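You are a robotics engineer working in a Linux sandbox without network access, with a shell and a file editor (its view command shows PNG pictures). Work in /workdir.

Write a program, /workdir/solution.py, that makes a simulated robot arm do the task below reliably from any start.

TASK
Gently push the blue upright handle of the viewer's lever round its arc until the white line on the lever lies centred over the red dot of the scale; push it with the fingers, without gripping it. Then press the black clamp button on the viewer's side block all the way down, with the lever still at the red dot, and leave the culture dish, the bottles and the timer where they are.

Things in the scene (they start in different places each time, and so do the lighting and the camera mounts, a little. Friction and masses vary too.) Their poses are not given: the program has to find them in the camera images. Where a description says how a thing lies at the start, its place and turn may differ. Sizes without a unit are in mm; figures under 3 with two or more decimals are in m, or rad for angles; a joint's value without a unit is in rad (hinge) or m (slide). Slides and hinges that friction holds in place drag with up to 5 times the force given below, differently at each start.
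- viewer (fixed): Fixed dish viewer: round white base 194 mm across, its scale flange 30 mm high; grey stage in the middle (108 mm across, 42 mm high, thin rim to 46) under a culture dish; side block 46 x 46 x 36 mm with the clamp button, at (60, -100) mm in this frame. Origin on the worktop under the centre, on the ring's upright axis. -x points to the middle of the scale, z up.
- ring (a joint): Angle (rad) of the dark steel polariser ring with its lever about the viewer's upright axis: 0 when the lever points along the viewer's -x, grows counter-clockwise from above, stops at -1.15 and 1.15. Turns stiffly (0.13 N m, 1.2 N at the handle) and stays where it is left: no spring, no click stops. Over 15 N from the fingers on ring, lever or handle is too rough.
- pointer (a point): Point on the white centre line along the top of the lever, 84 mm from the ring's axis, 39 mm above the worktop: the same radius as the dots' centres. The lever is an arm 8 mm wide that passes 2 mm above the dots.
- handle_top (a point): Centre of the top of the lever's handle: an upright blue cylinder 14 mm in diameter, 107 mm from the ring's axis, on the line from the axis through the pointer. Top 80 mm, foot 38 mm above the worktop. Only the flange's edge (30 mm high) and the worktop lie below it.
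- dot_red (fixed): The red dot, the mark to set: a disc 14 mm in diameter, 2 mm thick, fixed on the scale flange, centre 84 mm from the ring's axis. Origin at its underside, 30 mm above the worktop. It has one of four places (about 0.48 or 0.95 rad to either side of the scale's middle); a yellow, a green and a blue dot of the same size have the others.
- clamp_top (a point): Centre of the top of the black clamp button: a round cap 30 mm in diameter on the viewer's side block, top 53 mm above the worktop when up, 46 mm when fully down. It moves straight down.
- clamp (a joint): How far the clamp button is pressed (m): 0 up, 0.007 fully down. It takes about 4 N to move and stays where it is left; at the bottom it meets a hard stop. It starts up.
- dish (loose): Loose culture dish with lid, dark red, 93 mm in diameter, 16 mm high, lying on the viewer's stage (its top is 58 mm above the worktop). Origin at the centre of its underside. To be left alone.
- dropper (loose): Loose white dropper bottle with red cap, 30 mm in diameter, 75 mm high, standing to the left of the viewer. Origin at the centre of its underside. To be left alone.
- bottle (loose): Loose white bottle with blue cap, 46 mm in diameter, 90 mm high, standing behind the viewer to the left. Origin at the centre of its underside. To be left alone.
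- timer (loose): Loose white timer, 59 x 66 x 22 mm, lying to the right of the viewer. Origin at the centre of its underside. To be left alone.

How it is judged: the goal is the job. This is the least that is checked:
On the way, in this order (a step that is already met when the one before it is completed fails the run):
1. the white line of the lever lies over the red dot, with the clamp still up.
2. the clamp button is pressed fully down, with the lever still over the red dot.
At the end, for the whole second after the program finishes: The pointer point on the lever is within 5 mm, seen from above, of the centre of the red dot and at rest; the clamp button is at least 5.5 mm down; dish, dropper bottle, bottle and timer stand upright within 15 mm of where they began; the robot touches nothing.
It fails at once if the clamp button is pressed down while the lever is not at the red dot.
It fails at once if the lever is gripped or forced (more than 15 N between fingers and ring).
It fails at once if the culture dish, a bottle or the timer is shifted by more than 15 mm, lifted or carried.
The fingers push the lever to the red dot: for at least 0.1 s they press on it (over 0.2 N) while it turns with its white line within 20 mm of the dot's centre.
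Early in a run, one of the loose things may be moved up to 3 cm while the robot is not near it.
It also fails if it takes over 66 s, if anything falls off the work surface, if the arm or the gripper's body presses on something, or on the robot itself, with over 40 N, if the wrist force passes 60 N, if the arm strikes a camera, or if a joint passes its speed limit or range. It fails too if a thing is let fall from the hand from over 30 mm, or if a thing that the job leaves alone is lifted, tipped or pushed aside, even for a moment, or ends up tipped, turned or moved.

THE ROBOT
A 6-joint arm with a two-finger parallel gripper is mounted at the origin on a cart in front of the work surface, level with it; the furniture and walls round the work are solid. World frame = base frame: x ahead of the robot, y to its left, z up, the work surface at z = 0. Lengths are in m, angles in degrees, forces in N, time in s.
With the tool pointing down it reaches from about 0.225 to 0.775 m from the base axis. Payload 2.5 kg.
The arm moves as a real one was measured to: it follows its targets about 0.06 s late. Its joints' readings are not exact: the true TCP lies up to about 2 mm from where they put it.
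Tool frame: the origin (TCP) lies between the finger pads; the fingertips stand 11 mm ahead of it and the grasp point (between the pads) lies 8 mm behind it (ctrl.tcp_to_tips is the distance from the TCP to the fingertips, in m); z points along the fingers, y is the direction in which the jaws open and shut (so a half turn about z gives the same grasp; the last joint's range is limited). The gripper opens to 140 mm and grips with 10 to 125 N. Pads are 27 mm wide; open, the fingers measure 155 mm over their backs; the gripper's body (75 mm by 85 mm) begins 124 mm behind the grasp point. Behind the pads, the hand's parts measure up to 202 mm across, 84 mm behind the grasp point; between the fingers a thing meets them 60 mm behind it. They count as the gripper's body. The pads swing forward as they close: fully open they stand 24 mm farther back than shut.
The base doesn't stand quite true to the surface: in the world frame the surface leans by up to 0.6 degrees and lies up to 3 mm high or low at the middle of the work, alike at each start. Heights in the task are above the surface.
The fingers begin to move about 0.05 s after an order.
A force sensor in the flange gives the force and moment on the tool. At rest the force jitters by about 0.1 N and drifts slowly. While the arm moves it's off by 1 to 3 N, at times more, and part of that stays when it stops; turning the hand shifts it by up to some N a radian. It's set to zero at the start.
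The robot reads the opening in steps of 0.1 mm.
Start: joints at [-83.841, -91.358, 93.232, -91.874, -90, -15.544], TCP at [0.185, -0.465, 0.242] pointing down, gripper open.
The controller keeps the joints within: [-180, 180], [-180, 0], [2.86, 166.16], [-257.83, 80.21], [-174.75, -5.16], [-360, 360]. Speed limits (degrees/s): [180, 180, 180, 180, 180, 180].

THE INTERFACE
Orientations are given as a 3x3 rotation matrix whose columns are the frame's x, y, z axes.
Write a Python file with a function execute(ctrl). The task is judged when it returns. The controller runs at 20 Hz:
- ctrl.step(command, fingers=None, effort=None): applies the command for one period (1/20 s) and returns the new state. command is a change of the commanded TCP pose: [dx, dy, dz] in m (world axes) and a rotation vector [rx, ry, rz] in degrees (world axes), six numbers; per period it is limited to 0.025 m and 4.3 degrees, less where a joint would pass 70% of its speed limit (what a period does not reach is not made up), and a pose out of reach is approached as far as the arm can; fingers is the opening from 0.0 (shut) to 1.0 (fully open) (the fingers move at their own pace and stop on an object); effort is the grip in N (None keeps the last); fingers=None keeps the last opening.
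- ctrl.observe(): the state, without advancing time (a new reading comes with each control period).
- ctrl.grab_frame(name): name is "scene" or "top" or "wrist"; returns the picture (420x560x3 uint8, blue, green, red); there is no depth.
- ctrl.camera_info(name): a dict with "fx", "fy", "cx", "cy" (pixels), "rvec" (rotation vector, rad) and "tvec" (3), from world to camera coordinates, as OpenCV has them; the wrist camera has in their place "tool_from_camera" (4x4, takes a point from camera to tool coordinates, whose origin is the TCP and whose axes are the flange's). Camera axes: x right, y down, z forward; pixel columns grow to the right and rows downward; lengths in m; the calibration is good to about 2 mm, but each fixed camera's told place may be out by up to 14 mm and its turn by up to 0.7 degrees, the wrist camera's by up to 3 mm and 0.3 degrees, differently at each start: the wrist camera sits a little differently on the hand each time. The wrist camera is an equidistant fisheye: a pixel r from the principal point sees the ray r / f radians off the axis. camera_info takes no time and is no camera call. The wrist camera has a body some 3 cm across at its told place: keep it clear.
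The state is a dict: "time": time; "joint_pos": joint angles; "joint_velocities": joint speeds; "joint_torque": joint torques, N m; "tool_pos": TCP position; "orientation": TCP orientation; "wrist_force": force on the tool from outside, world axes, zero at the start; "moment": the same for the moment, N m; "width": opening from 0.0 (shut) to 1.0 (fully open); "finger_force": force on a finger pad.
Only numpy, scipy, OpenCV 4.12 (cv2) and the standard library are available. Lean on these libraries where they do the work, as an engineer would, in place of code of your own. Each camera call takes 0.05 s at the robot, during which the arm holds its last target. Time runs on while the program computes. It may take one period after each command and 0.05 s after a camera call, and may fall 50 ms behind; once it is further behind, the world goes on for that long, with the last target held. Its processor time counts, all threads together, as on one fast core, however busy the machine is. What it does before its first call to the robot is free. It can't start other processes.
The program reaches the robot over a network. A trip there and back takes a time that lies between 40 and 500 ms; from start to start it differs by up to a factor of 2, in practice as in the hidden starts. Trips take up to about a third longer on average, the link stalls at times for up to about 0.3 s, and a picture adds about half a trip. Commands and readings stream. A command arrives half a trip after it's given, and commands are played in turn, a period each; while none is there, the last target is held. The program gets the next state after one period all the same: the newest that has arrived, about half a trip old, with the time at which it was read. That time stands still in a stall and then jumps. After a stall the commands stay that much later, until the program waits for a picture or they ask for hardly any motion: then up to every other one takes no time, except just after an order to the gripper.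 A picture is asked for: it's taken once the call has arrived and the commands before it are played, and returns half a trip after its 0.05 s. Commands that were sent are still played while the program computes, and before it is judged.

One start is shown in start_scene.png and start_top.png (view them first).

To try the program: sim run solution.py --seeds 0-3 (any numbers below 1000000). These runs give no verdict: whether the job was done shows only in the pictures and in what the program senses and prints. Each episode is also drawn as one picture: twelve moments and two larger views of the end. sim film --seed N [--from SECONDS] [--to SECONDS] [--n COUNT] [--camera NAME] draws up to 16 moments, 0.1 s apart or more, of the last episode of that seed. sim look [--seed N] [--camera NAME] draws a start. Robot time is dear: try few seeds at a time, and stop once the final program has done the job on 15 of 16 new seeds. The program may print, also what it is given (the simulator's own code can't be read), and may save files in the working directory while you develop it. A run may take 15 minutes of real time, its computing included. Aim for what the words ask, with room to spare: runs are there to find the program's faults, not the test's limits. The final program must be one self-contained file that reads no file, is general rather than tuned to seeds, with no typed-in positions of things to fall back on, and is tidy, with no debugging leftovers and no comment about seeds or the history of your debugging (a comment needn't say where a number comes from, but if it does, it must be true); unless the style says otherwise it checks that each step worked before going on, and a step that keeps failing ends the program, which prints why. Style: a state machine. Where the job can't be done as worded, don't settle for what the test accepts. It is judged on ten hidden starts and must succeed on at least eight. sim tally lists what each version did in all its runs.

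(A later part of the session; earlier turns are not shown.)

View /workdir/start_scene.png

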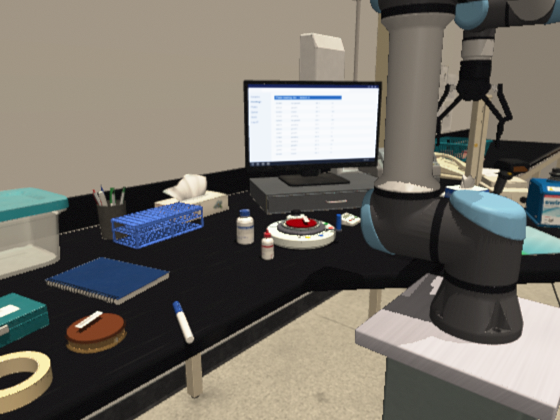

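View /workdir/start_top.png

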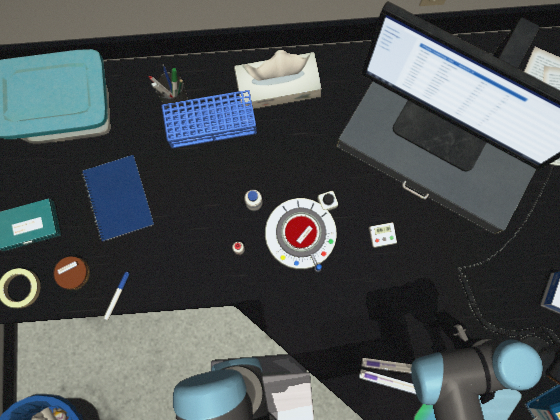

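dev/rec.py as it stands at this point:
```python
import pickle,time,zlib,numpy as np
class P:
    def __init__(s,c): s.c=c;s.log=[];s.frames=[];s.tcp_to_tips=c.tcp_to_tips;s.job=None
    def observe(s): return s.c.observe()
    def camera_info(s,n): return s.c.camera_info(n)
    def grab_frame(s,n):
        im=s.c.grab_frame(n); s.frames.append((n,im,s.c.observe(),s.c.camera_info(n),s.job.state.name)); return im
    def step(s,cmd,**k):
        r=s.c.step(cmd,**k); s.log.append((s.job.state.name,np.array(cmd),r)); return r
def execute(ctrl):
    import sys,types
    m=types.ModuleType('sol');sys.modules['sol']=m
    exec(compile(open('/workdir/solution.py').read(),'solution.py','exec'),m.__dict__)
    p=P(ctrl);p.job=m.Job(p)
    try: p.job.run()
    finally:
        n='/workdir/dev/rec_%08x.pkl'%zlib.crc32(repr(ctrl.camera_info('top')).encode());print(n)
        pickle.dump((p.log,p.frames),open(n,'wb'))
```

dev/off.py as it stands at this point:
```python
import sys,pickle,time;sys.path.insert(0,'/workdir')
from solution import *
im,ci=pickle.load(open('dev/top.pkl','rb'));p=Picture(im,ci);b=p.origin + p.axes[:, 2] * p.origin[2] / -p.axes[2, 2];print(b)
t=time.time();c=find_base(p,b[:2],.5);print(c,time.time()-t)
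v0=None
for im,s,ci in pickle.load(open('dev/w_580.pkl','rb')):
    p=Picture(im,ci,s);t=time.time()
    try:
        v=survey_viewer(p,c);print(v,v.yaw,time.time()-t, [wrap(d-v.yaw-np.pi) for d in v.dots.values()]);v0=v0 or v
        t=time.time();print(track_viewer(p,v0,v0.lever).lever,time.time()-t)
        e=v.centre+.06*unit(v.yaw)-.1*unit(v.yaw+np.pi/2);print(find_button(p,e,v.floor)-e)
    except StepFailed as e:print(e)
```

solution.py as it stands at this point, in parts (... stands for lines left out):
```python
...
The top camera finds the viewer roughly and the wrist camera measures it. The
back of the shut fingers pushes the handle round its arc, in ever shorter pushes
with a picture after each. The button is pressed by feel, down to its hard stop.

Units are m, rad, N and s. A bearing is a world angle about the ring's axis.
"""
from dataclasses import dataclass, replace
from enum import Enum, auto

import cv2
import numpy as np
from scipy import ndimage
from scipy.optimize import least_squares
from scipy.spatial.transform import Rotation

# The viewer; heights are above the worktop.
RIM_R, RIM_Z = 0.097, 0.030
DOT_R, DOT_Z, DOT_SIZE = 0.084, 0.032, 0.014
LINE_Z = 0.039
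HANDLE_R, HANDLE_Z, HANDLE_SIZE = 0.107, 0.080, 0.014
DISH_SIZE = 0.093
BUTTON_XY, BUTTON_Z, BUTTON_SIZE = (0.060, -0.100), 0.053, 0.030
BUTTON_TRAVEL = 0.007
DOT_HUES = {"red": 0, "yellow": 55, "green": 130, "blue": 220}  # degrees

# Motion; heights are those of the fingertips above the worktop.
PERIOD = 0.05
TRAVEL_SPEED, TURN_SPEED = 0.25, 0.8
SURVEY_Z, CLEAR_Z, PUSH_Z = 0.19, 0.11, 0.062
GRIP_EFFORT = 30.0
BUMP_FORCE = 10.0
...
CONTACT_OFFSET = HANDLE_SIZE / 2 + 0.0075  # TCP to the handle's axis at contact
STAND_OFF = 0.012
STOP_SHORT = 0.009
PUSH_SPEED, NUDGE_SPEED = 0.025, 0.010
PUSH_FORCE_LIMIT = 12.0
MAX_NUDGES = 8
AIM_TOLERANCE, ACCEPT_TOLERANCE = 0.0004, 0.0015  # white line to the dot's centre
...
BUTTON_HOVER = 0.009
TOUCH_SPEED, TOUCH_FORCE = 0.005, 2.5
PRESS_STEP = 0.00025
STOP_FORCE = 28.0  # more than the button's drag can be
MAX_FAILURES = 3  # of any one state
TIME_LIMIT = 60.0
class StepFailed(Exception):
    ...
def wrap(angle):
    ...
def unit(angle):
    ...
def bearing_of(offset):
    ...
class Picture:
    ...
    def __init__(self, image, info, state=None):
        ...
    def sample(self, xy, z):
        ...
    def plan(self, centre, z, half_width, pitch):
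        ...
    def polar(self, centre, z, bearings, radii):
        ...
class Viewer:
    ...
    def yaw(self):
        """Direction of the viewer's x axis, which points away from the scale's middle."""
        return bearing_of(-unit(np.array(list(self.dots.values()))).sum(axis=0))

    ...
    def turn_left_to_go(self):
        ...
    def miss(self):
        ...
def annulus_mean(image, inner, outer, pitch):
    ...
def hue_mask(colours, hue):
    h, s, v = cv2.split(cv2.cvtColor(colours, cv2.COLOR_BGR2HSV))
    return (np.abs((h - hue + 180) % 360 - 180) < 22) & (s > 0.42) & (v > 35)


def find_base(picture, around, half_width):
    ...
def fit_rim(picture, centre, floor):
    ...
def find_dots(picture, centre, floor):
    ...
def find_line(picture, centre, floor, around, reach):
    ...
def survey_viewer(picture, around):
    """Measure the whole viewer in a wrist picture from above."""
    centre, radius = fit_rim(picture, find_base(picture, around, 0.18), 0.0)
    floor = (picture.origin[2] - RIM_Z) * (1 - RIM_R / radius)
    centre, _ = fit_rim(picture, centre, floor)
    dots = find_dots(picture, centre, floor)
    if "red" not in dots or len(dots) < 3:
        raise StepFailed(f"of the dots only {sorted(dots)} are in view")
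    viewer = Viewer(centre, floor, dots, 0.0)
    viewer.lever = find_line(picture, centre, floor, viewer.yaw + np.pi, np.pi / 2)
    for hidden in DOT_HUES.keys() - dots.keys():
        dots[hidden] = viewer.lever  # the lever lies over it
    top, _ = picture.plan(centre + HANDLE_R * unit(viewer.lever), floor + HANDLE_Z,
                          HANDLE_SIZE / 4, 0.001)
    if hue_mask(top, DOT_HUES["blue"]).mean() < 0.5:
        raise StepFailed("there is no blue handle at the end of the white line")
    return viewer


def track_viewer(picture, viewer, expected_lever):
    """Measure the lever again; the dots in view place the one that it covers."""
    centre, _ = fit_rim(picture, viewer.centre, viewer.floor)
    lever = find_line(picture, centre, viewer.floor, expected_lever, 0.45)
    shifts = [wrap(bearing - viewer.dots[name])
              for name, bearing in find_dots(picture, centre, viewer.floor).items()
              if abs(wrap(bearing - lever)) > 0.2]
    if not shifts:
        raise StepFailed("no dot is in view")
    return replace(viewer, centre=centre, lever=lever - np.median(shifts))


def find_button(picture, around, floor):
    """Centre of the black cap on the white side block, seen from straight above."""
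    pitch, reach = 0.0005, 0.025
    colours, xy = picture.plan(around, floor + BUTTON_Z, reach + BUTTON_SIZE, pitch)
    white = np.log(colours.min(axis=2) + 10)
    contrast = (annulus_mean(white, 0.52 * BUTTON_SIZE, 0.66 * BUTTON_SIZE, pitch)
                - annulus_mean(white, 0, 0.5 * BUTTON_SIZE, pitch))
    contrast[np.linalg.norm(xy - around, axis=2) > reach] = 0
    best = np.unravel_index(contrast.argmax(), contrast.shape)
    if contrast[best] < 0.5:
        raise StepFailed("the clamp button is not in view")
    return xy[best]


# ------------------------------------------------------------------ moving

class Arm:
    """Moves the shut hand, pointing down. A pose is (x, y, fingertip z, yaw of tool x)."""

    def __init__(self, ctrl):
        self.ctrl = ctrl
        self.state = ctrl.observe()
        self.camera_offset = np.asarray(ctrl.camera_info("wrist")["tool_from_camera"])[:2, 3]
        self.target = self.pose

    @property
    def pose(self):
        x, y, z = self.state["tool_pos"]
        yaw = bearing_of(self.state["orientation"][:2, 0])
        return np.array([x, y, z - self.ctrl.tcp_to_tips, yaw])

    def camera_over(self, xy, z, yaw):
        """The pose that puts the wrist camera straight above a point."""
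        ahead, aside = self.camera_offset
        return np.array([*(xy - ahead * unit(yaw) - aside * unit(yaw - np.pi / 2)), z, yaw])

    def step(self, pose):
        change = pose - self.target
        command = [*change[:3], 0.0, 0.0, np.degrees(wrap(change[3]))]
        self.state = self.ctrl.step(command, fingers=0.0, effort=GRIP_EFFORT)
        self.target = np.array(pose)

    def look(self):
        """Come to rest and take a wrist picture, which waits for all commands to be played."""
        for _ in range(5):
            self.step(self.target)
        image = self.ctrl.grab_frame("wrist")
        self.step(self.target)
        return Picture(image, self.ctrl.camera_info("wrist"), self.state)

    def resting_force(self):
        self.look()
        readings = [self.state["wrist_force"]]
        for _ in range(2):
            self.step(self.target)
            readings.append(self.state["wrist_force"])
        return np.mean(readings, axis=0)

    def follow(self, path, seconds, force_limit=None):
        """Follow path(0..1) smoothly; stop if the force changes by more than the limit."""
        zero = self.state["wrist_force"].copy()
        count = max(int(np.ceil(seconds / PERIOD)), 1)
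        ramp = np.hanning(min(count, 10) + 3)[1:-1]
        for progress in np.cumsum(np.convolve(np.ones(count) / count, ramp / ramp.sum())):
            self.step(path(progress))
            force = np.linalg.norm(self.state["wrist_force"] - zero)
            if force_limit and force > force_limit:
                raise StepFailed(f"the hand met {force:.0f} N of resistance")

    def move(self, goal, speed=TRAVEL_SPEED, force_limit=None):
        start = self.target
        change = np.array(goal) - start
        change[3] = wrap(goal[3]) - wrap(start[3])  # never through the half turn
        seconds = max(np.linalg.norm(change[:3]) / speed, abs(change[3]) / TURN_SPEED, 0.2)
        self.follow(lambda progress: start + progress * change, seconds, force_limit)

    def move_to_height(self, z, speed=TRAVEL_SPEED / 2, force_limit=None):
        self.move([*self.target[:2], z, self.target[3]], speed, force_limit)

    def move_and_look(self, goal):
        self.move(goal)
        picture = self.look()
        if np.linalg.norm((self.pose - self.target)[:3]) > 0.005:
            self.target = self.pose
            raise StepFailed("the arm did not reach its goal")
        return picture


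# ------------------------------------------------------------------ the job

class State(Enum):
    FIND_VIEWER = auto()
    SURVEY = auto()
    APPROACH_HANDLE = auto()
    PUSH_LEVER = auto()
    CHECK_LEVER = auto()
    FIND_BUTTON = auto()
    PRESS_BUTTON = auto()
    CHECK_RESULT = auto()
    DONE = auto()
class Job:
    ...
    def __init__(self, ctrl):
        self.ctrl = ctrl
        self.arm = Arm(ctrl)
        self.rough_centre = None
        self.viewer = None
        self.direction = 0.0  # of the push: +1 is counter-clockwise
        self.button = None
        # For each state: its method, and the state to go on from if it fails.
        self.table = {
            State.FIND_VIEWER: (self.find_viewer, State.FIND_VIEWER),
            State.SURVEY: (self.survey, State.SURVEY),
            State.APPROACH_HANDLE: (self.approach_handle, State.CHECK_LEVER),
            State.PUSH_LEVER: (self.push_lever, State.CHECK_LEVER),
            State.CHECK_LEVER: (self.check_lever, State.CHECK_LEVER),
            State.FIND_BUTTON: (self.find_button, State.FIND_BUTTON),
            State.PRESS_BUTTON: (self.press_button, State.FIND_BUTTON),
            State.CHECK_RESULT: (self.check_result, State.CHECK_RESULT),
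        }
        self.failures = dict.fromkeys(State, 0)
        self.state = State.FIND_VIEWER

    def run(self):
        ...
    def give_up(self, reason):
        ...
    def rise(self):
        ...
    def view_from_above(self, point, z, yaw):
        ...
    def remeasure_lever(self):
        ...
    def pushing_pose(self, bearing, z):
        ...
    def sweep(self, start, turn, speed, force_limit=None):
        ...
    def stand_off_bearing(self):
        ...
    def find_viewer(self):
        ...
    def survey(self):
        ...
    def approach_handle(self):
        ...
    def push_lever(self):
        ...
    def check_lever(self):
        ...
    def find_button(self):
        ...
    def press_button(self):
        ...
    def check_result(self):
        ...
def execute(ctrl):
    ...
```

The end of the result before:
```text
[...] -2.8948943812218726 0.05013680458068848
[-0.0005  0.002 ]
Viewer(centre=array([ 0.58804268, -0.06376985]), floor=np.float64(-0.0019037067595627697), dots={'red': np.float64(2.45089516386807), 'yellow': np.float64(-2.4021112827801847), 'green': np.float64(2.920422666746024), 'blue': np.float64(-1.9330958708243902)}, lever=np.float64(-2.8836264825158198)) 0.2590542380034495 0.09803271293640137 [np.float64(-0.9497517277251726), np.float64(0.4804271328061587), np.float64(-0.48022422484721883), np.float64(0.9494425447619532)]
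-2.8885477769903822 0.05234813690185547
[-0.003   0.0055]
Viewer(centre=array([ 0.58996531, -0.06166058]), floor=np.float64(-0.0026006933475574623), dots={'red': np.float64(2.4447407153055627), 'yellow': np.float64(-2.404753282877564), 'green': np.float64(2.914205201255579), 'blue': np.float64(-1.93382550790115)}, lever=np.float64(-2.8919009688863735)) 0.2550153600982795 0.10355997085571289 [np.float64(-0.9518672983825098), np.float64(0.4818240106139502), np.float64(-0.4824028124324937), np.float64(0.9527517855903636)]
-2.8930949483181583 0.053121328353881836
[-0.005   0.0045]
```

```bash
cd /workdir; python3 - <<'E'
import re
s=open('solution.py').read()
s=s.replace('''        return bearing_of(-unit(np.array(list(self.dots.values()))).sum(axis=0))
''','''        seen = np.array(list(self.dots.values()))
        votes = [unit(seen - np.array(places)).sum(axis=0)
                 for places in permutations(DOT_PLACES, len(seen))]
        return bearing_of(-max(votes, key=np.linalg.norm))
''')
s=s.replace("from enum import Enum, auto\n","from enum import Enum, auto\nfrom itertools import permutations\n")
s=s.replace("DOT_HUES = {","DOT_PLACES = (-0.95, -0.48, 0.48, 0.95)  # from the scale's middle\nDOT_HUES = {")
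s=s.replace('''    for hidden in DOT_HUES.keys() - dots.keys():
        dots[hidden] = viewer.lever  # the lever lies over it
''','')
s=s.replace("if abs(wrap(bearing - lever)) > 0.2]","if name in viewer.dots and abs(wrap(bearing - lever)) > 0.2]")
s=s.replace("(s > 0.42)","(s > 0.3)")
open('solution.py','w').write(s)
E
cat >> dev/off.py <<'E'
for im,s,ci in pickle.load(open('dev/w_580.pkl','rb'))[:2]:
    p=Picture(im,ci,s)
    print(cv2.cvtColor(p.polar(v0.centre,.030,v0.yaw+np.pi+np.array([-.95,-.48,.48,.95,-.25,.7,2]),np.array([.084])),cv2.COLOR_BGR2HSV)[:,0].round(2))
E
python3 dev/off.py | cut -c1-420; sim run dev/rec.py --seeds 1
```

```text
[ 0.54879921 -0.08808788  0.        ]
[ 0.58279921 -0.04208788] 0.24453401565551758
Viewer(centre=array([ 0.58931919, -0.0614007 ]), floor=np.float64(-0.002532491528665163), dots={'red': np.float64(2.44718501675493), 'yellow': np.float64(-2.4091258665263995), 'green': np.float64(2.916587832059361), 'blue': np.float64(-1.9394246399274717)}, lever=np.float64(-2.893603870842732)) 0.2538055855652369 0.1928386688232422 [np.float64(-0.9482132224001001), np.float64(0.4786612014981566), np.float64(-0.478810
-2.8936387124361804 0.06185150146484375
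[-0.0005  0.002 ]
Viewer(centre=array([ 0.58942934, -0.0612437 ]), floor=np.float64(-0.002196090244166409), dots={'red': np.float64(2.44774947850845), 'yellow': np.float64(-2.407669138363064), 'green': np.float64(2.9166238289641706), 'blue': np.float64(-1.937254492028889)}, lever=np.float64(-2.89402686554857)) 0.2548624192200922 0.12871885299682617 [np.float64(-0.9487055943014351), np.float64(0.47906109600663704), np.float64(-0.479831
-2.894931900132545 0.05042099952697754
[-0.001  0.002]
Viewer(centre=array([ 0.58804268, -0.06376985]), floor=np.float64(-0.0019037067595627697), dots={'red': np.float64(2.45075898986352), 'yellow': np.float64(-2.401818530718888), 'green': np.float64(2.9205433927411124), 'blue': np.float64(-1.9333235765650376)}, lever=np.float64(-2.883626221673005)) 0.2590400688327378 0.13723397254943848 [np.float64(-0.949873732559011), np.float64(0.4807340540381677), np.float64(-0.48008
-2.888755071940751 0.05359911918640137
[-0.003   0.0055]
Viewer(centre=array([ 0.58996531, -0.06166058]), floor=np.float64(-0.0026006933475574623), dots={'red': np.float64(2.4444332187507953), 'yellow': np.float64(-2.4047857064080076), 'green': np.float64(2.9147344925144316), 'blue': np.float64(-1.9328569359608672)}, lever=np.float64(-2.8919103970308413)) 0.2553812666819321 0.10339903831481934 [np.float64(-0.9525407015209297), np.float64(0.48142568049985357), np.float64(-0
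-2.893106835906772 0.05601930618286133
[-0.005   0.0045]
[[2.4100e+00 8.1000e-01 2.4147e+02]
 [1.2363e+02 5.3000e-01 9.4190e+01]
 [5.5120e+01 6.8000e-01 2.5000e+02]
 [2.2126e+02 6.2000e-01 2.1453e+02]
 [3.4480e+01 1.6000e-01 1.7466e+02]
 [4.5910e+01 4.0000e-02 2.5045e+02]
 [5.2410e+01 3.0000e-02 2.5100e+02]]
[[1.2700e+00 8.2000e-01 1.3091e+02]
 [1.2810e+02 6.3000e-01 8.1420e+01]
 [5.2960e+01 7.1000e-01 2.4351e+02]
 [2.2204e+02 6.5000e-01 1.9502e+02]
 [3.5510e+01 1.6000e-01 1.5632e+02]
 [4.3880e+01 6.0000e-02 2.4400e+02]
 [5.8280e+01 5.0000e-02 2.4403e+02]]
seed 1: ran (39.65 s, 0.76 s of it while the program computed)
  peaks (forces smoothed over 0.04 s; joint_speed as a share of its limit): {'wrist_N': 31.82, 'joint_speed': 0.35}
  printed:
    Viewer at [ 0.5898 -0.0617], worktop at -0.0030; the lever has -0.94 rad to go.
      6.4 mm to go
      1.8 mm to go
      -0.0 mm to go
    The white line is 0.0 mm from the red dot's centre.
    button [0.    0.001]
    touch 0.00612612510479419
    0.004279933482786713 0.005249999999999998 11.623837277180463
    0.004536033522921257 0.005499999999999998 11.761114746534648
    0.004779608494807866 0.005749999999999998 11.882844055305904
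    0.005031253160121471 0.005999999999999998 11.761130142161612
    0.005284075258698853 0.006249999999999999 11.522467288449985
    0.005531966703743688 0.006499999999999999 11.576122399655782
    0.005784733896691388 0.006749999999999999 11.50049364128519
    0.006036269711592504 0.006999999999999999 11.554145732473344
    0.006287778384583456 0.0072499999999999995 11.563042735271072
    0.006531162439152527 0.0075 11.481870572290028
    0.006782616613518977 0.00775 11.508572902236708
    0.007034043444124949 0.008 11.41162458613159
    0.0071468559141028565 0.00825 13.218051745219281
    0.007185406382244297 0.0085 15.777973494424769
    0.007228328061000308 0.00875 18.568248355087075
    0.007286129908027586 0.009000000000000001 21.15241784415474
    0.00732341254217958 0.009250000000000001 23.622882212151723
    0.007374369608109721 0.009500000000000001 26.08261210807111
    The button went down 7.4 mm and stopped against 29 N.
    The white line is 0.0 mm from the red dot's centre.
    Done after 38.1 s.
    /workdir/dev/rec_c55ad1e6.pkl
seed 1 drawn, picture: /workdir/pics/film_3_1.png
1 run
```

View /workdir/pics/film_3_1.png

```bash
cd /workdir; cat > dev/show.py <<'E'
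import sys,pickle,cv2,numpy as np
np.set_printoptions(precision=1,suppress=True,linewidth=200)
log,fr=pickle.load(open(sys.argv[1],'rb'))
fs=[f for f in fr if f[0]=='wrist' and f[4]!='PRESS_BUTTON']
ims=[cv2.putText(f[1].copy(),f[4],(5,20),0,.6,(0,255,255)) for f in fs]
while len(ims)%3: ims.append(ims[0]*0)
cv2.imwrite('m.png',np.vstack([np.hstack(ims[i:i+3]) for i in range(0,len(ims),3)]))
if len(sys.argv)>2:
  for i,(n,c,s) in enumerate(log):
    if n in sys.argv[2] and i%int(sys.argv[3])==0: print(n[:6],round(s['time'],2),s['tool_pos']*1000,s['wrist_force'],(s['orientation'].T@s['wrist_force']),round(s['finger_force'],1),round(s['width'],3))
E
python3 dev/show.py dev/rec_c55ad1e6.pkl APPROACH_HANDLE,PUSH_LEVER,PRESS_BUTTON 3 | head -130
```

View /workdir/m.png

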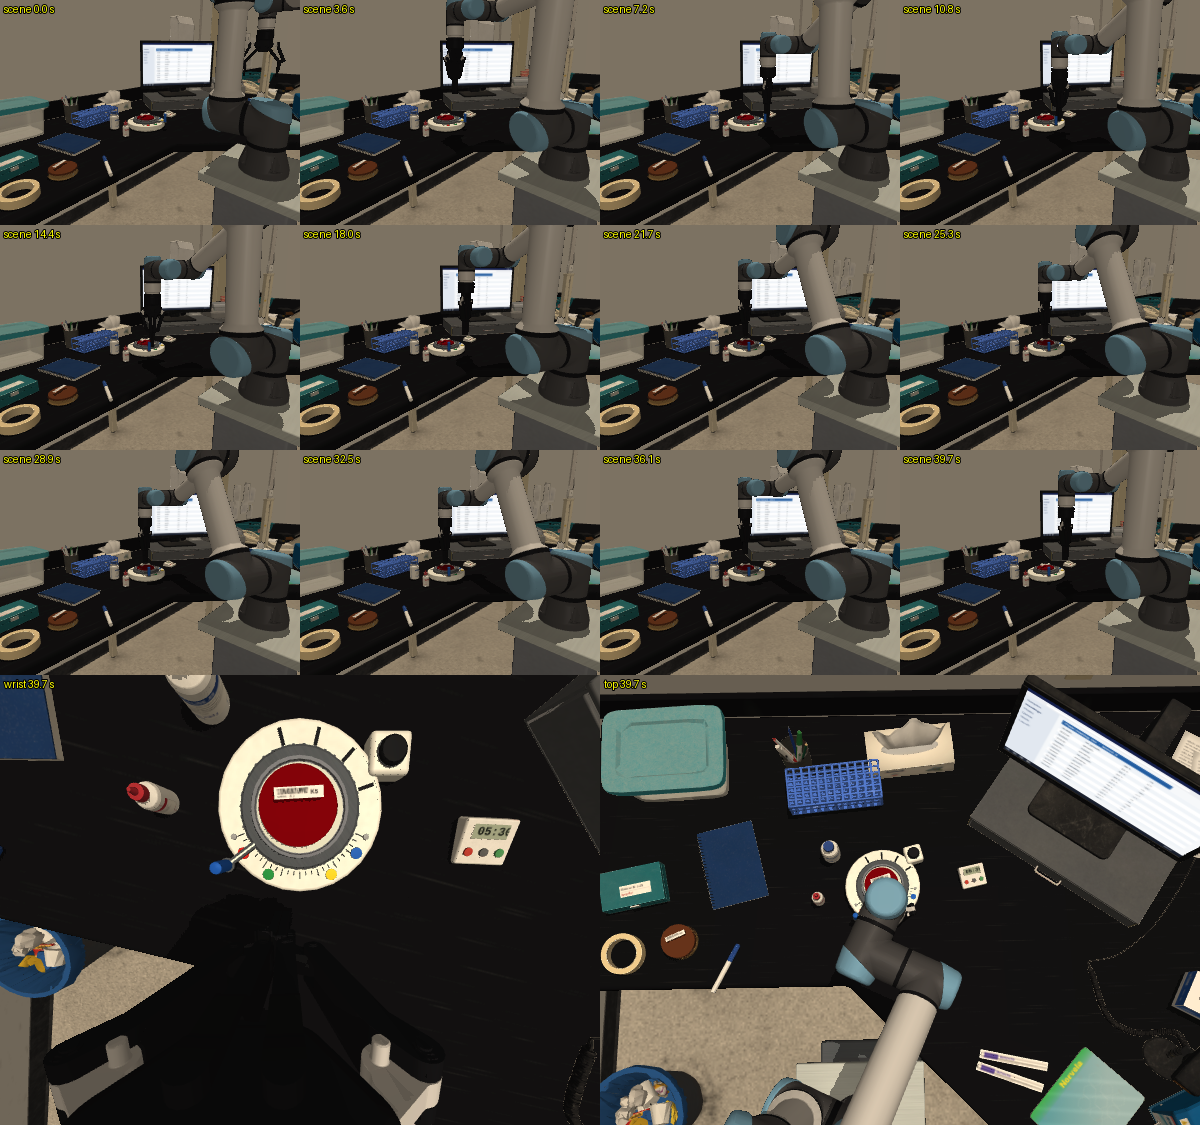

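```text
APPROA 3.75 [495.3 -21.1 201. ] [1.5 3.6 0. ] [ 1.2 -3.7 -0. ] 0.0 0.0
APPROA 3.9 [495.3 -21.8 200.5] [0.8 4.2 0.7] [ 0.5 -4.2 -0.7] 0.0 0.0
APPROA 4.05 [495.4 -28.4 194.6] [1.4 5.6 1.2] [ 1.2 -5.6 -1.2] 0.0 0.0
APPROA 4.2 [495.3 -46.3 178.5] [1.1 4.5 0.8] [ 1.3 -4.5 -0.8] 0.0 0.0
APPROA 4.35 [495.1 -70.7 156.4] [1.6 4.8 1. ] [ 2.4 -4.5 -1. ] 0.0 0.0
APPROA 4.5 [494.9 -94.1 135.2] [1.2 5.3 0.7] [ 2.6 -4.8 -0.7] 0.0 0.0
APPROA 4.65 [ 494.7 -109.   121.7] [ 1.4  4.2 -0.1] [ 2.7 -3.5  0.1] 0.0 0.0
APPROA 4.8 [ 494.8 -113.1  118. ] [1.2 5.8 0.4] [ 3.2 -5.  -0.4] 0.0 0.0
APPROA 4.95 [ 494.9 -113.3  118. ] [1.  5.4 0.6] [ 2.9 -4.7 -0.6] 0.0 0.0
APPROA 5.22 [ 494.9 -113.3  118.1] [0.9 5.4 0.6] [ 2.7 -4.7 -0.6] 0.0 0.0
APPROA 5.38 [ 494.9 -113.3  117.4] [0.8 5.3 0.5] [ 2.6 -4.7 -0.5] 0.0 0.0
APPROA 5.53 [ 494.8 -113.1  111.5] [1.3 5.2 1.1] [ 3.1 -4.4 -1.1] 0.0 0.0
APPROA 5.67 [ 494.3 -112.8  102.3] [1.1 5.7 0.1] [ 3.  -4.9 -0.1] 0.0 0.0
APPROA 5.83 [ 494.1 -112.7   98.2] [1.  4.7 0.3] [ 2.6 -4.1 -0.3] 0.0 0.0
APPROA 5.97 [ 494.2 -112.7   97.9] [0.5 5.3 0.6] [ 2.3 -4.7 -0.6] 0.0 0.0
APPROA 6.12 [ 494.3 -112.7   97. ] [1.  5.4 0.5] [ 2.8 -4.7 -0.5] 0.0 0.0
APPROA 6.28 [ 494.3 -112.7   94.4] [0.6 5.3 0.8] [ 2.4 -4.7 -0.8] 0.0 0.0
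APPROA 6.42 [ 494.2 -112.7   90.8] [1.3 5.7 0.7] [ 3.2 -4.9 -0.7] 0.0 0.0
APPROA 6.58 [ 494.2 -112.7   87.2] [0.6 5.7 0.8] [ 2.5 -5.1 -0.8] 0.0 0.0
APPROA 6.72 [ 494.2 -112.7   83.5] [0.9 4.8 0.9] [ 2.5 -4.2 -0.9] 0.0 0.0
APPROA 6.88 [ 494.2 -112.7   79.9] [1.  5.5 0.5] [ 2.9 -4.8 -0.5] 0.0 0.0
APPROA 7.03 [ 494.2 -112.7   76.2] [0.7 5.2 0.7] [ 2.5 -4.6 -0.7] 0.0 0.0
APPROA 7.17 [ 494.2 -112.7   72.8] [0.7 5.4 0.2] [ 2.5 -4.9 -0.2] 0.0 0.0
APPROA 7.33 [ 494.2 -112.7   70.6] [0.8 5.1 0.5] [ 2.5 -4.5 -0.5] 0.0 0.0
PUSH_L 7.47 [ 494.2 -112.7   70.1] [0.7 5.2 0.8] [ 2.5 -4.7 -0.8] 0.0 0.0
PUSH_L 7.62 [ 494.2 -112.6   70. ] [0.9 5.4 0.4] [ 2.7 -4.7 -0.4] 0.0 0.0
PUSH_L 7.78 [ 493.7 -111.8   70. ] [1.1 5.  0.8] [ 2.8 -4.3 -0.8] 0.0 0.0
PUSH_L 7.92 [ 492.5 -109.4   70. ] [0.8 4.4 0.3] [ 2.1 -3.9 -0.3] 0.0 0.0
PUSH_L 8.07 [ 490.9 -106.    70. ] [0.8 5.2 0.4] [ 2.3 -4.7 -0.4] 0.0 0.0
PUSH_L 8.22 [ 489.5 -102.8   70.1] [ 2.5  2.1 -2.2] [ 3.  -1.4  2.2] 1.4 -0.0
PUSH_L 8.38 [488.2 -99.3  70.1] [ 3.   2.  -1.7] [ 3.3 -1.3  1.7] 1.4 -0.0
PUSH_L 8.53 [486.9 -95.8  70.1] [ 3.1  2.  -2.5] [ 3.5 -1.4  2.5] 1.4 -0.0
PUSH_L 8.68 [485.8 -92.2  70.1] [ 3.2  1.5 -2.4] [ 3.3 -1.   2.4] 1.4 -0.0
PUSH_L 8.82 [484.8 -88.5  70.1] [ 3.2  1.  -1.9] [ 3.3 -0.6  1.9] 1.4 -0.0
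PUSH_L 8.97 [484.  -84.8  70.1] [ 3.   1.4 -2.2] [ 3.1 -1.1  2.2] 1.4 -0.0
PUSH_L 9.12 [483.2 -81.2  70.1] [ 2.9  1.3 -1.5] [ 3.  -1.1  1.5] 1.4 -0.0
PUSH_L 9.28 [482.6 -77.4  70.1] [ 3.2  1.3 -2. ] [ 3.2 -1.3  2. ] 1.4 -0.0
PUSH_L 9.43 [482.1 -73.5  70.1] [ 3.6  0.8 -1.5] [ 3.6 -0.9  1.5] 1.4 -0.0
PUSH_L 9.57 [481.8 -69.9  70.1] [ 3.5  1.1 -0.9] [ 3.4 -1.3  0.9] 1.4 -0.0
PUSH_L 9.73 [481.6 -66.   70.1] [ 3.4  0.4 -1.1] [ 3.3 -0.7  1.1] 1.4 -0.0
PUSH_L 9.88 [481.5 -62.4  70.1] [ 3.2  0.3 -1.2] [ 3.1 -0.7  1.2] 1.4 -0.0
PUSH_L 10.03 [481.6 -58.6  70.1] [ 3.3 -0.1 -1.3] [ 3.2 -0.5  1.3] 1.4 -0.0
PUSH_L 10.18 [481.8 -54.7  70.1] [ 3.6  0.2 -1. ] [ 3.5 -0.9  1. ] 1.3 -0.0
PUSH_L 10.32 [482.  -51.1  70.2] [ 3.3 -0.8 -0.6] [ 3.4 -0.   0.6] 1.3 -0.0
PUSH_L 10.47 [482.5 -47.4  70.1] [ 3.5 -0.6 -1.4] [ 3.5 -0.4  1.4] 1.3 -0.0
PUSH_L 10.62 [483.1 -43.6  70.2] [ 3.4 -1.1 -1.6] [ 3.6 -0.   1.6] 1.3 -0.0
PUSH_L 10.78 [483.8 -39.9  70.1] [ 2.7 -0.8 -1.2] [ 2.8 -0.2  1.2] 1.3 -0.0
PUSH_L 10.93 [484.6 -36.2  70.1] [ 2.7 -1.3 -0.9] [3.  0.2 0.9] 1.3 -0.0
PUSH_L 11.07 [485.6 -32.6  70.1] [ 2.4 -1.4 -0.6] [2.8 0.3 0.6] 1.3 -0.0
PUSH_L 11.22 [486.6 -29.   70.1] [ 2.2 -1.6 -0.7] [2.6 0.5 0.7] 1.3 -0.0
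PUSH_L 11.38 [487.9 -25.4  70.1] [ 3.1 -1.4 -0.5] [ 3.4 -0.1  0.5] 1.3 -0.0
PUSH_L 11.53 [489.2 -21.9  70.1] [ 2.4 -2.2 -1.2] [3.1 0.7 1.2] 1.3 -0.0
PUSH_L 11.68 [490.7 -18.4  70.1] [ 2.  -2.5 -0.7] [3.  1.1 0.7] 1.3 -0.0
PUSH_L 11.82 [492.1 -15.2  70.1] [ 2.  -2.2 -0.3] [2.9 0.7 0.3] 1.3 -0.0
PUSH_L 11.97 [493.1 -13.2  70.1] [ 1.9 -2.5 -0.4] [3.  1.  0.4] 1.3 -0.0
PUSH_L 12.13 [493.4 -12.6  70.1] [ 1.7 -2.4 -0.4] [2.8 1.  0.4] 1.3 -0.0
PUSH_L 12.28 [493.4 -12.6  70.1] [ 2.  -2.5 -0.5] [3.1 0.9 0.5] 1.3 -0.0
PUSH_L 12.55 [493.4 -12.6  70.1] [ 2.  -2.3 -0.4] [2.9 0.8 0.4] 1.3 -0.0
PUSH_L 12.69 [493.4 -12.6  70.1] [ 1.8 -2.1  0.1] [ 2.7  0.7 -0.1] 1.3 -0.0
PUSH_L 12.84 [493.6 -12.3  70.1] [ 2.1 -2.1 -0.5] [3.  0.5 0.5] 1.3 -0.0
PUSH_L 13.0 [494.1 -11.3  70.1] [ 1.9 -2.9 -0.1] [3.3 1.2 0.2] 1.3 -0.0
PUSH_L 13.14 [494.7 -10.2  70.1] [ 1.7 -2.2  0.1] [ 2.7  0.7 -0.1] 1.3 -0.0
PUSH_L 13.29 [495.4  -8.9  70.1] [ 1.8 -2.  -0.2] [2.7 0.5 0.2] 1.3 -0.0
PUSH_L 13.45 [496.   -7.8  70.1] [ 1.8 -2.8 -0.1] [3.1 1.1 0.1] 1.3 -0.0
PUSH_L 13.59 [496.3  -7.3  70.1] [ 2.  -2.6 -0. ] [3.2 0.8 0. ] 1.3 -0.0
PUSH_L 13.74 [496.4  -7.2  70.1] [ 2.  -2.6 -0.2] [3.1 0.8 0.2] 1.3 -0.0
PUSH_L 13.89 [496.4  -7.2  70.1] [ 1.9 -2.3 -0.6] [3.  0.6 0.6] 1.3 -0.0
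PUSH_L 14.17 [496.4  -7.2  70.1] [ 1.9 -2.5 -0.3] [3.1 0.8 0.3] 1.3 -0.0
PUSH_L 14.32 [496.5  -6.9  70.1] [ 1.2 -2.6 -0.4] [2.6 1.3 0.4] 1.3 -0.0
PUSH_L 14.47 [497.2  -5.9  70.1] [ 1.3 -2.1 -0.6] [2.3 0.8 0.6] 1.3 -0.0
PUSH_L 14.62 [497.5  -5.3  70.1] [ 1.5 -2.3 -0.5] [2.6 0.8 0.5] 1.3 -0.0
PUSH_L 14.77 [497.6  -5.3  70.1] [ 1.8 -2.3 -0.2] [2.8 0.6 0.2] 1.3 -0.0
PUSH_L 15.1 [497.6  -5.3  70.1] [ 1.7 -2.7 -0.3] [3.1 1.  0.3] 1.3 -0.0
PUSH_L 15.24 [497.1  -5.5  70.1] [ 1.6  2.1 -0.4] [-0.1 -2.6  0.4] 0.0 -0.0
PUSH_L 15.39 [494.5  -9.8  70. ] [1.6 1.9 0.2] [ 0.2 -2.5 -0.2] 0.0 -0.0
PUSH_L 15.54 [492.  -14.6  70. ] [ 1.3  2.  -0.2] [-0.  -2.5  0.2] 0.0 -0.0
PUSH_L 15.69 [491.6 -15.4  70.2] [ 1.7  2.3 -0.6] [ 0.2 -2.8  0.6] 0.0 -0.0
PUSH_L 15.84 [491.5 -15.4  74.3] [ 1.2  1.6 -1.3] [ 0.1 -2.   1.3] 0.0 -0.0
PUSH_L 15.99 [491.6 -15.4  87.6] [ 1.4  1.5 -0.7] [ 0.4 -2.   0.7] 0.0 -0.0
PUSH_L 16.14 [491.8 -15.4 104.9] [ 0.9  1.8 -0.4] [-0.2 -2.   0.4] 0.0 -0.0
PUSH_L 16.29 [491.9 -15.4 115.9] [1.6 2.2 0.4] [ 0.1 -2.7 -0.4] 0.0 -0.0
PRESS_ 19.99 [ 598.2 -147.8  118.1] [ 0.   4.7 -0. ] [ 1.2 -4.5  0. ] 0.0 -0.0
PRESS_ 20.14 [ 607.6 -147.2  118.2] [-1.1  5.   0.5] [ 0.2 -5.1 -0.5] 0.0 -0.0
PRESS_ 20.29 [ 634.4 -145.3  118.3] [ 0.6  5.4 -0.3] [ 1.9 -5.1  0.3] 0.0 -0.0
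PRESS_ 20.45 [ 663.1 -143.1  118. ] [ 2.3  5.2 -0.9] [ 3.5 -4.5  0.9] 0.0 -0.0
PRESS_ 20.59 [ 672.4 -142.3  117.9] [1.3 4.4 0.2] [ 2.4 -3.9 -0.2] 0.0 -0.0
PRESS_ 20.74 [ 672.9 -142.3  117.8] [0.6 4.6 0.5] [ 1.8 -4.3 -0.5] 0.0 -0.0
PRESS_ 20.89 [ 672.9 -142.4  115.5] [0.6 4.4 0.3] [ 1.7 -4.1 -0.3] 0.0 -0.0
PRESS_ 21.04 [ 672.9 -142.4  109.1] [0.6 4.7 1. ] [ 1.8 -4.4 -1. ] 0.0 -0.0
PRESS_ 21.19 [ 672.9 -142.4  100.3] [1.2 5.2 0.3] [ 2.5 -4.7 -0.3] 0.0 -0.0
PRESS_ 21.34 [ 672.9 -142.4   91.3] [0.9 5.  0.3] [ 2.1 -4.6 -0.3] 0.0 -0.0
PRESS_ 21.49 [ 672.8 -142.4   82.3] [0.8 5.  0.1] [ 2.1 -4.6 -0.1] 0.0 -0.0
PRESS_ 21.64 [ 672.8 -142.4   74.6] [1.3 5.2 0.6] [ 2.6 -4.7 -0.6] 0.0 -0.0
PRESS_ 21.79 [ 672.8 -142.3   70.7] [1.6 5.4 0.2] [ 2.9 -4.9 -0.2] 0.0 -0.0
PRESS_ 21.94 [ 672.8 -142.3   70. ] [1.  4.8 0.6] [ 2.2 -4.4 -0.6] 0.0 -0.0
PRESS_ 22.09 [ 672.9 -142.4   70. ] [0.9 5.1 0.6] [ 2.2 -4.7 -0.6] 0.0 -0.0
PRESS_ 22.37 [ 672.9 -142.4   70. ] [1.1 5.2 0.6] [ 2.4 -4.7 -0.6] 0.0 -0.0
PRESS_ 22.51 [ 672.9 -142.4   69.8] [1.  5.  0.7] [ 2.2 -4.6 -0.7] 0.0 -0.0
PRESS_ 22.66 [ 672.9 -142.4   69.1] [1.1 5.1 0.8] [ 2.3 -4.6 -0.8] 0.0 -0.0
PRESS_ 22.81 [ 672.9 -142.4   68.3] [1.4 5.2 0.7] [ 2.7 -4.7 -0.7] 0.0 -0.0
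PRESS_ 22.96 [ 672.8 -142.4   67.6] [1.  5.3 0.9] [ 2.3 -4.9 -0.9] 0.0 -0.0
PRESS_ 23.11 [ 672.9 -142.4   67.1] [-1.7  6.2  7.6] [-0.1 -6.4 -7.6] 3.4 -0.0
PRESS_ 23.26 [ 672.9 -142.4   67.1] [-2.   6.1  8. ] [-0.4 -6.5 -8. ] 3.7 -0.0
PRESS_ 23.41 [ 672.9 -142.4   67.1] [-3.7  6.5 11.2] [ -1.9  -7.2 -11.2] 5.2 -0.0
PRESS_ 23.56 [ 673.  -142.4   66.8] [-4.5  6.9 12.4] [ -2.6  -7.8 -12.4] 5.9 -0.0
PRESS_ 23.71 [ 673.  -142.4   66.1] [-3.9  6.6 12.2] [ -2.1  -7.4 -12.3] 5.9 -0.0
PRESS_ 23.87 [ 673.  -142.4   65.3] [-4.4  6.6 12.4] [ -2.5  -7.5 -12.4] 5.9 -0.0
PRESS_ 24.01 [ 673.  -142.4   64.6] [-4.3  6.7 12.4] [ -2.4  -7.5 -12.4] 5.9 -0.0
PRESS_ 24.17 [ 673.  -142.4   63.9] [-4.4  6.8 12.2] [ -2.6  -7.7 -12.2] 5.9 -0.0
PRESS_ 24.32 [ 673.  -142.4   63.2] [-4.4  6.1 12.1] [ -2.7  -7.  -12.1] 5.9 -0.0
PRESS_ 24.46 [ 673.  -142.4   63. ] [-4.5  6.6 12.3] [ -2.7  -7.5 -12.3] 5.9 -0.0
PRESS_ 24.61 [ 673.  -142.4   62.9] [-4.1  6.5 12.5] [ -2.3  -7.3 -12.5] 5.9 -0.0
PRESS_ 24.76 [ 673.  -142.4   62.9] [-4.4  6.6 12.2] [ -2.6  -7.5 -12.2] 5.8 -0.0
PRESS_ 25.03 [ 673.  -142.4   62.9] [-4.2  6.7 12.2] [ -2.4  -7.5 -12.2] 5.8 -0.0
PRESS_ 25.18 [ 673.  -142.4   62.7] [-4.3  6.6 12.1] [ -2.4  -7.5 -12.1] 5.9 -0.0
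PRESS_ 25.33 [ 673.  -142.4   62.6] [-4.1  6.6 12.4] [ -2.3  -7.4 -12.4] 5.8 -0.0
PRESS_ 25.6 [ 673.  -142.4   62.6] [-4.3  6.9 12.5] [ -2.4  -7.7 -12.5] 5.8 -0.0
PRESS_ 25.75 [ 673.  -142.4   62.5] [-4.2  6.7 12.2] [ -2.3  -7.5 -12.2] 5.9 -0.0
PRESS_ 25.9 [ 673.  -142.4   62.4] [-4.3  6.7 12.6] [ -2.4  -7.5 -12.6] 5.8 -0.0
PRESS_ 26.18 [ 673.  -142.4   62.4] [-4.2  6.7 12.3] [ -2.3  -7.5 -12.3] 5.8 -0.0
PRESS_ 26.32 [ 673.  -142.5   62.2] [-3.7  6.7 12.4] [ -1.9  -7.5 -12.4] 5.9 -0.0
PRESS_ 26.48 [ 673.  -142.4   62.1] [-4.1  6.9 12.4] [ -2.2  -7.7 -12.4] 5.8 -0.0
PRESS_ 26.75 [ 673.  -142.5   62.1] [-4.1  6.5 12.1] [ -2.4  -7.3 -12.1] 5.8 -0.0
PRESS_ 26.91 [ 673.  -142.4   61.9] [-4.   6.4 12.2] [ -2.2  -7.1 -12.2] 5.9 -0.0
PRESS_ 27.05 [ 673.  -142.5   61.9] [-4.2  6.6 12.4] [ -2.4  -7.4 -12.4] 5.8 -0.0
PRESS_ 27.33 [ 673.  -142.4   61.9] [-4.2  6.4 12.1] [ -2.4  -7.2 -12.1] 5.8 -0.0
PRESS_ 27.48 [ 673.  -142.4   61.7] [-4.   6.6 12.2] [ -2.2  -7.4 -12.2] 5.9 -0.0
PRESS_ 27.62 [ 673.  -142.4   61.6] [-4.2  6.3 12.1] [ -2.4  -7.1 -12.1] 5.8 -0.0
PRESS_ 27.89 [ 673.  -142.4   61.6] [-4.2  6.4 12.2] [ -2.5  -7.3 -12.2] 5.8 -0.0
PRESS_ 28.04 [ 673.  -142.4   61.5] [-4.   6.4 12. ] [ -2.3  -7.2 -12. ] 5.9 -0.0
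```

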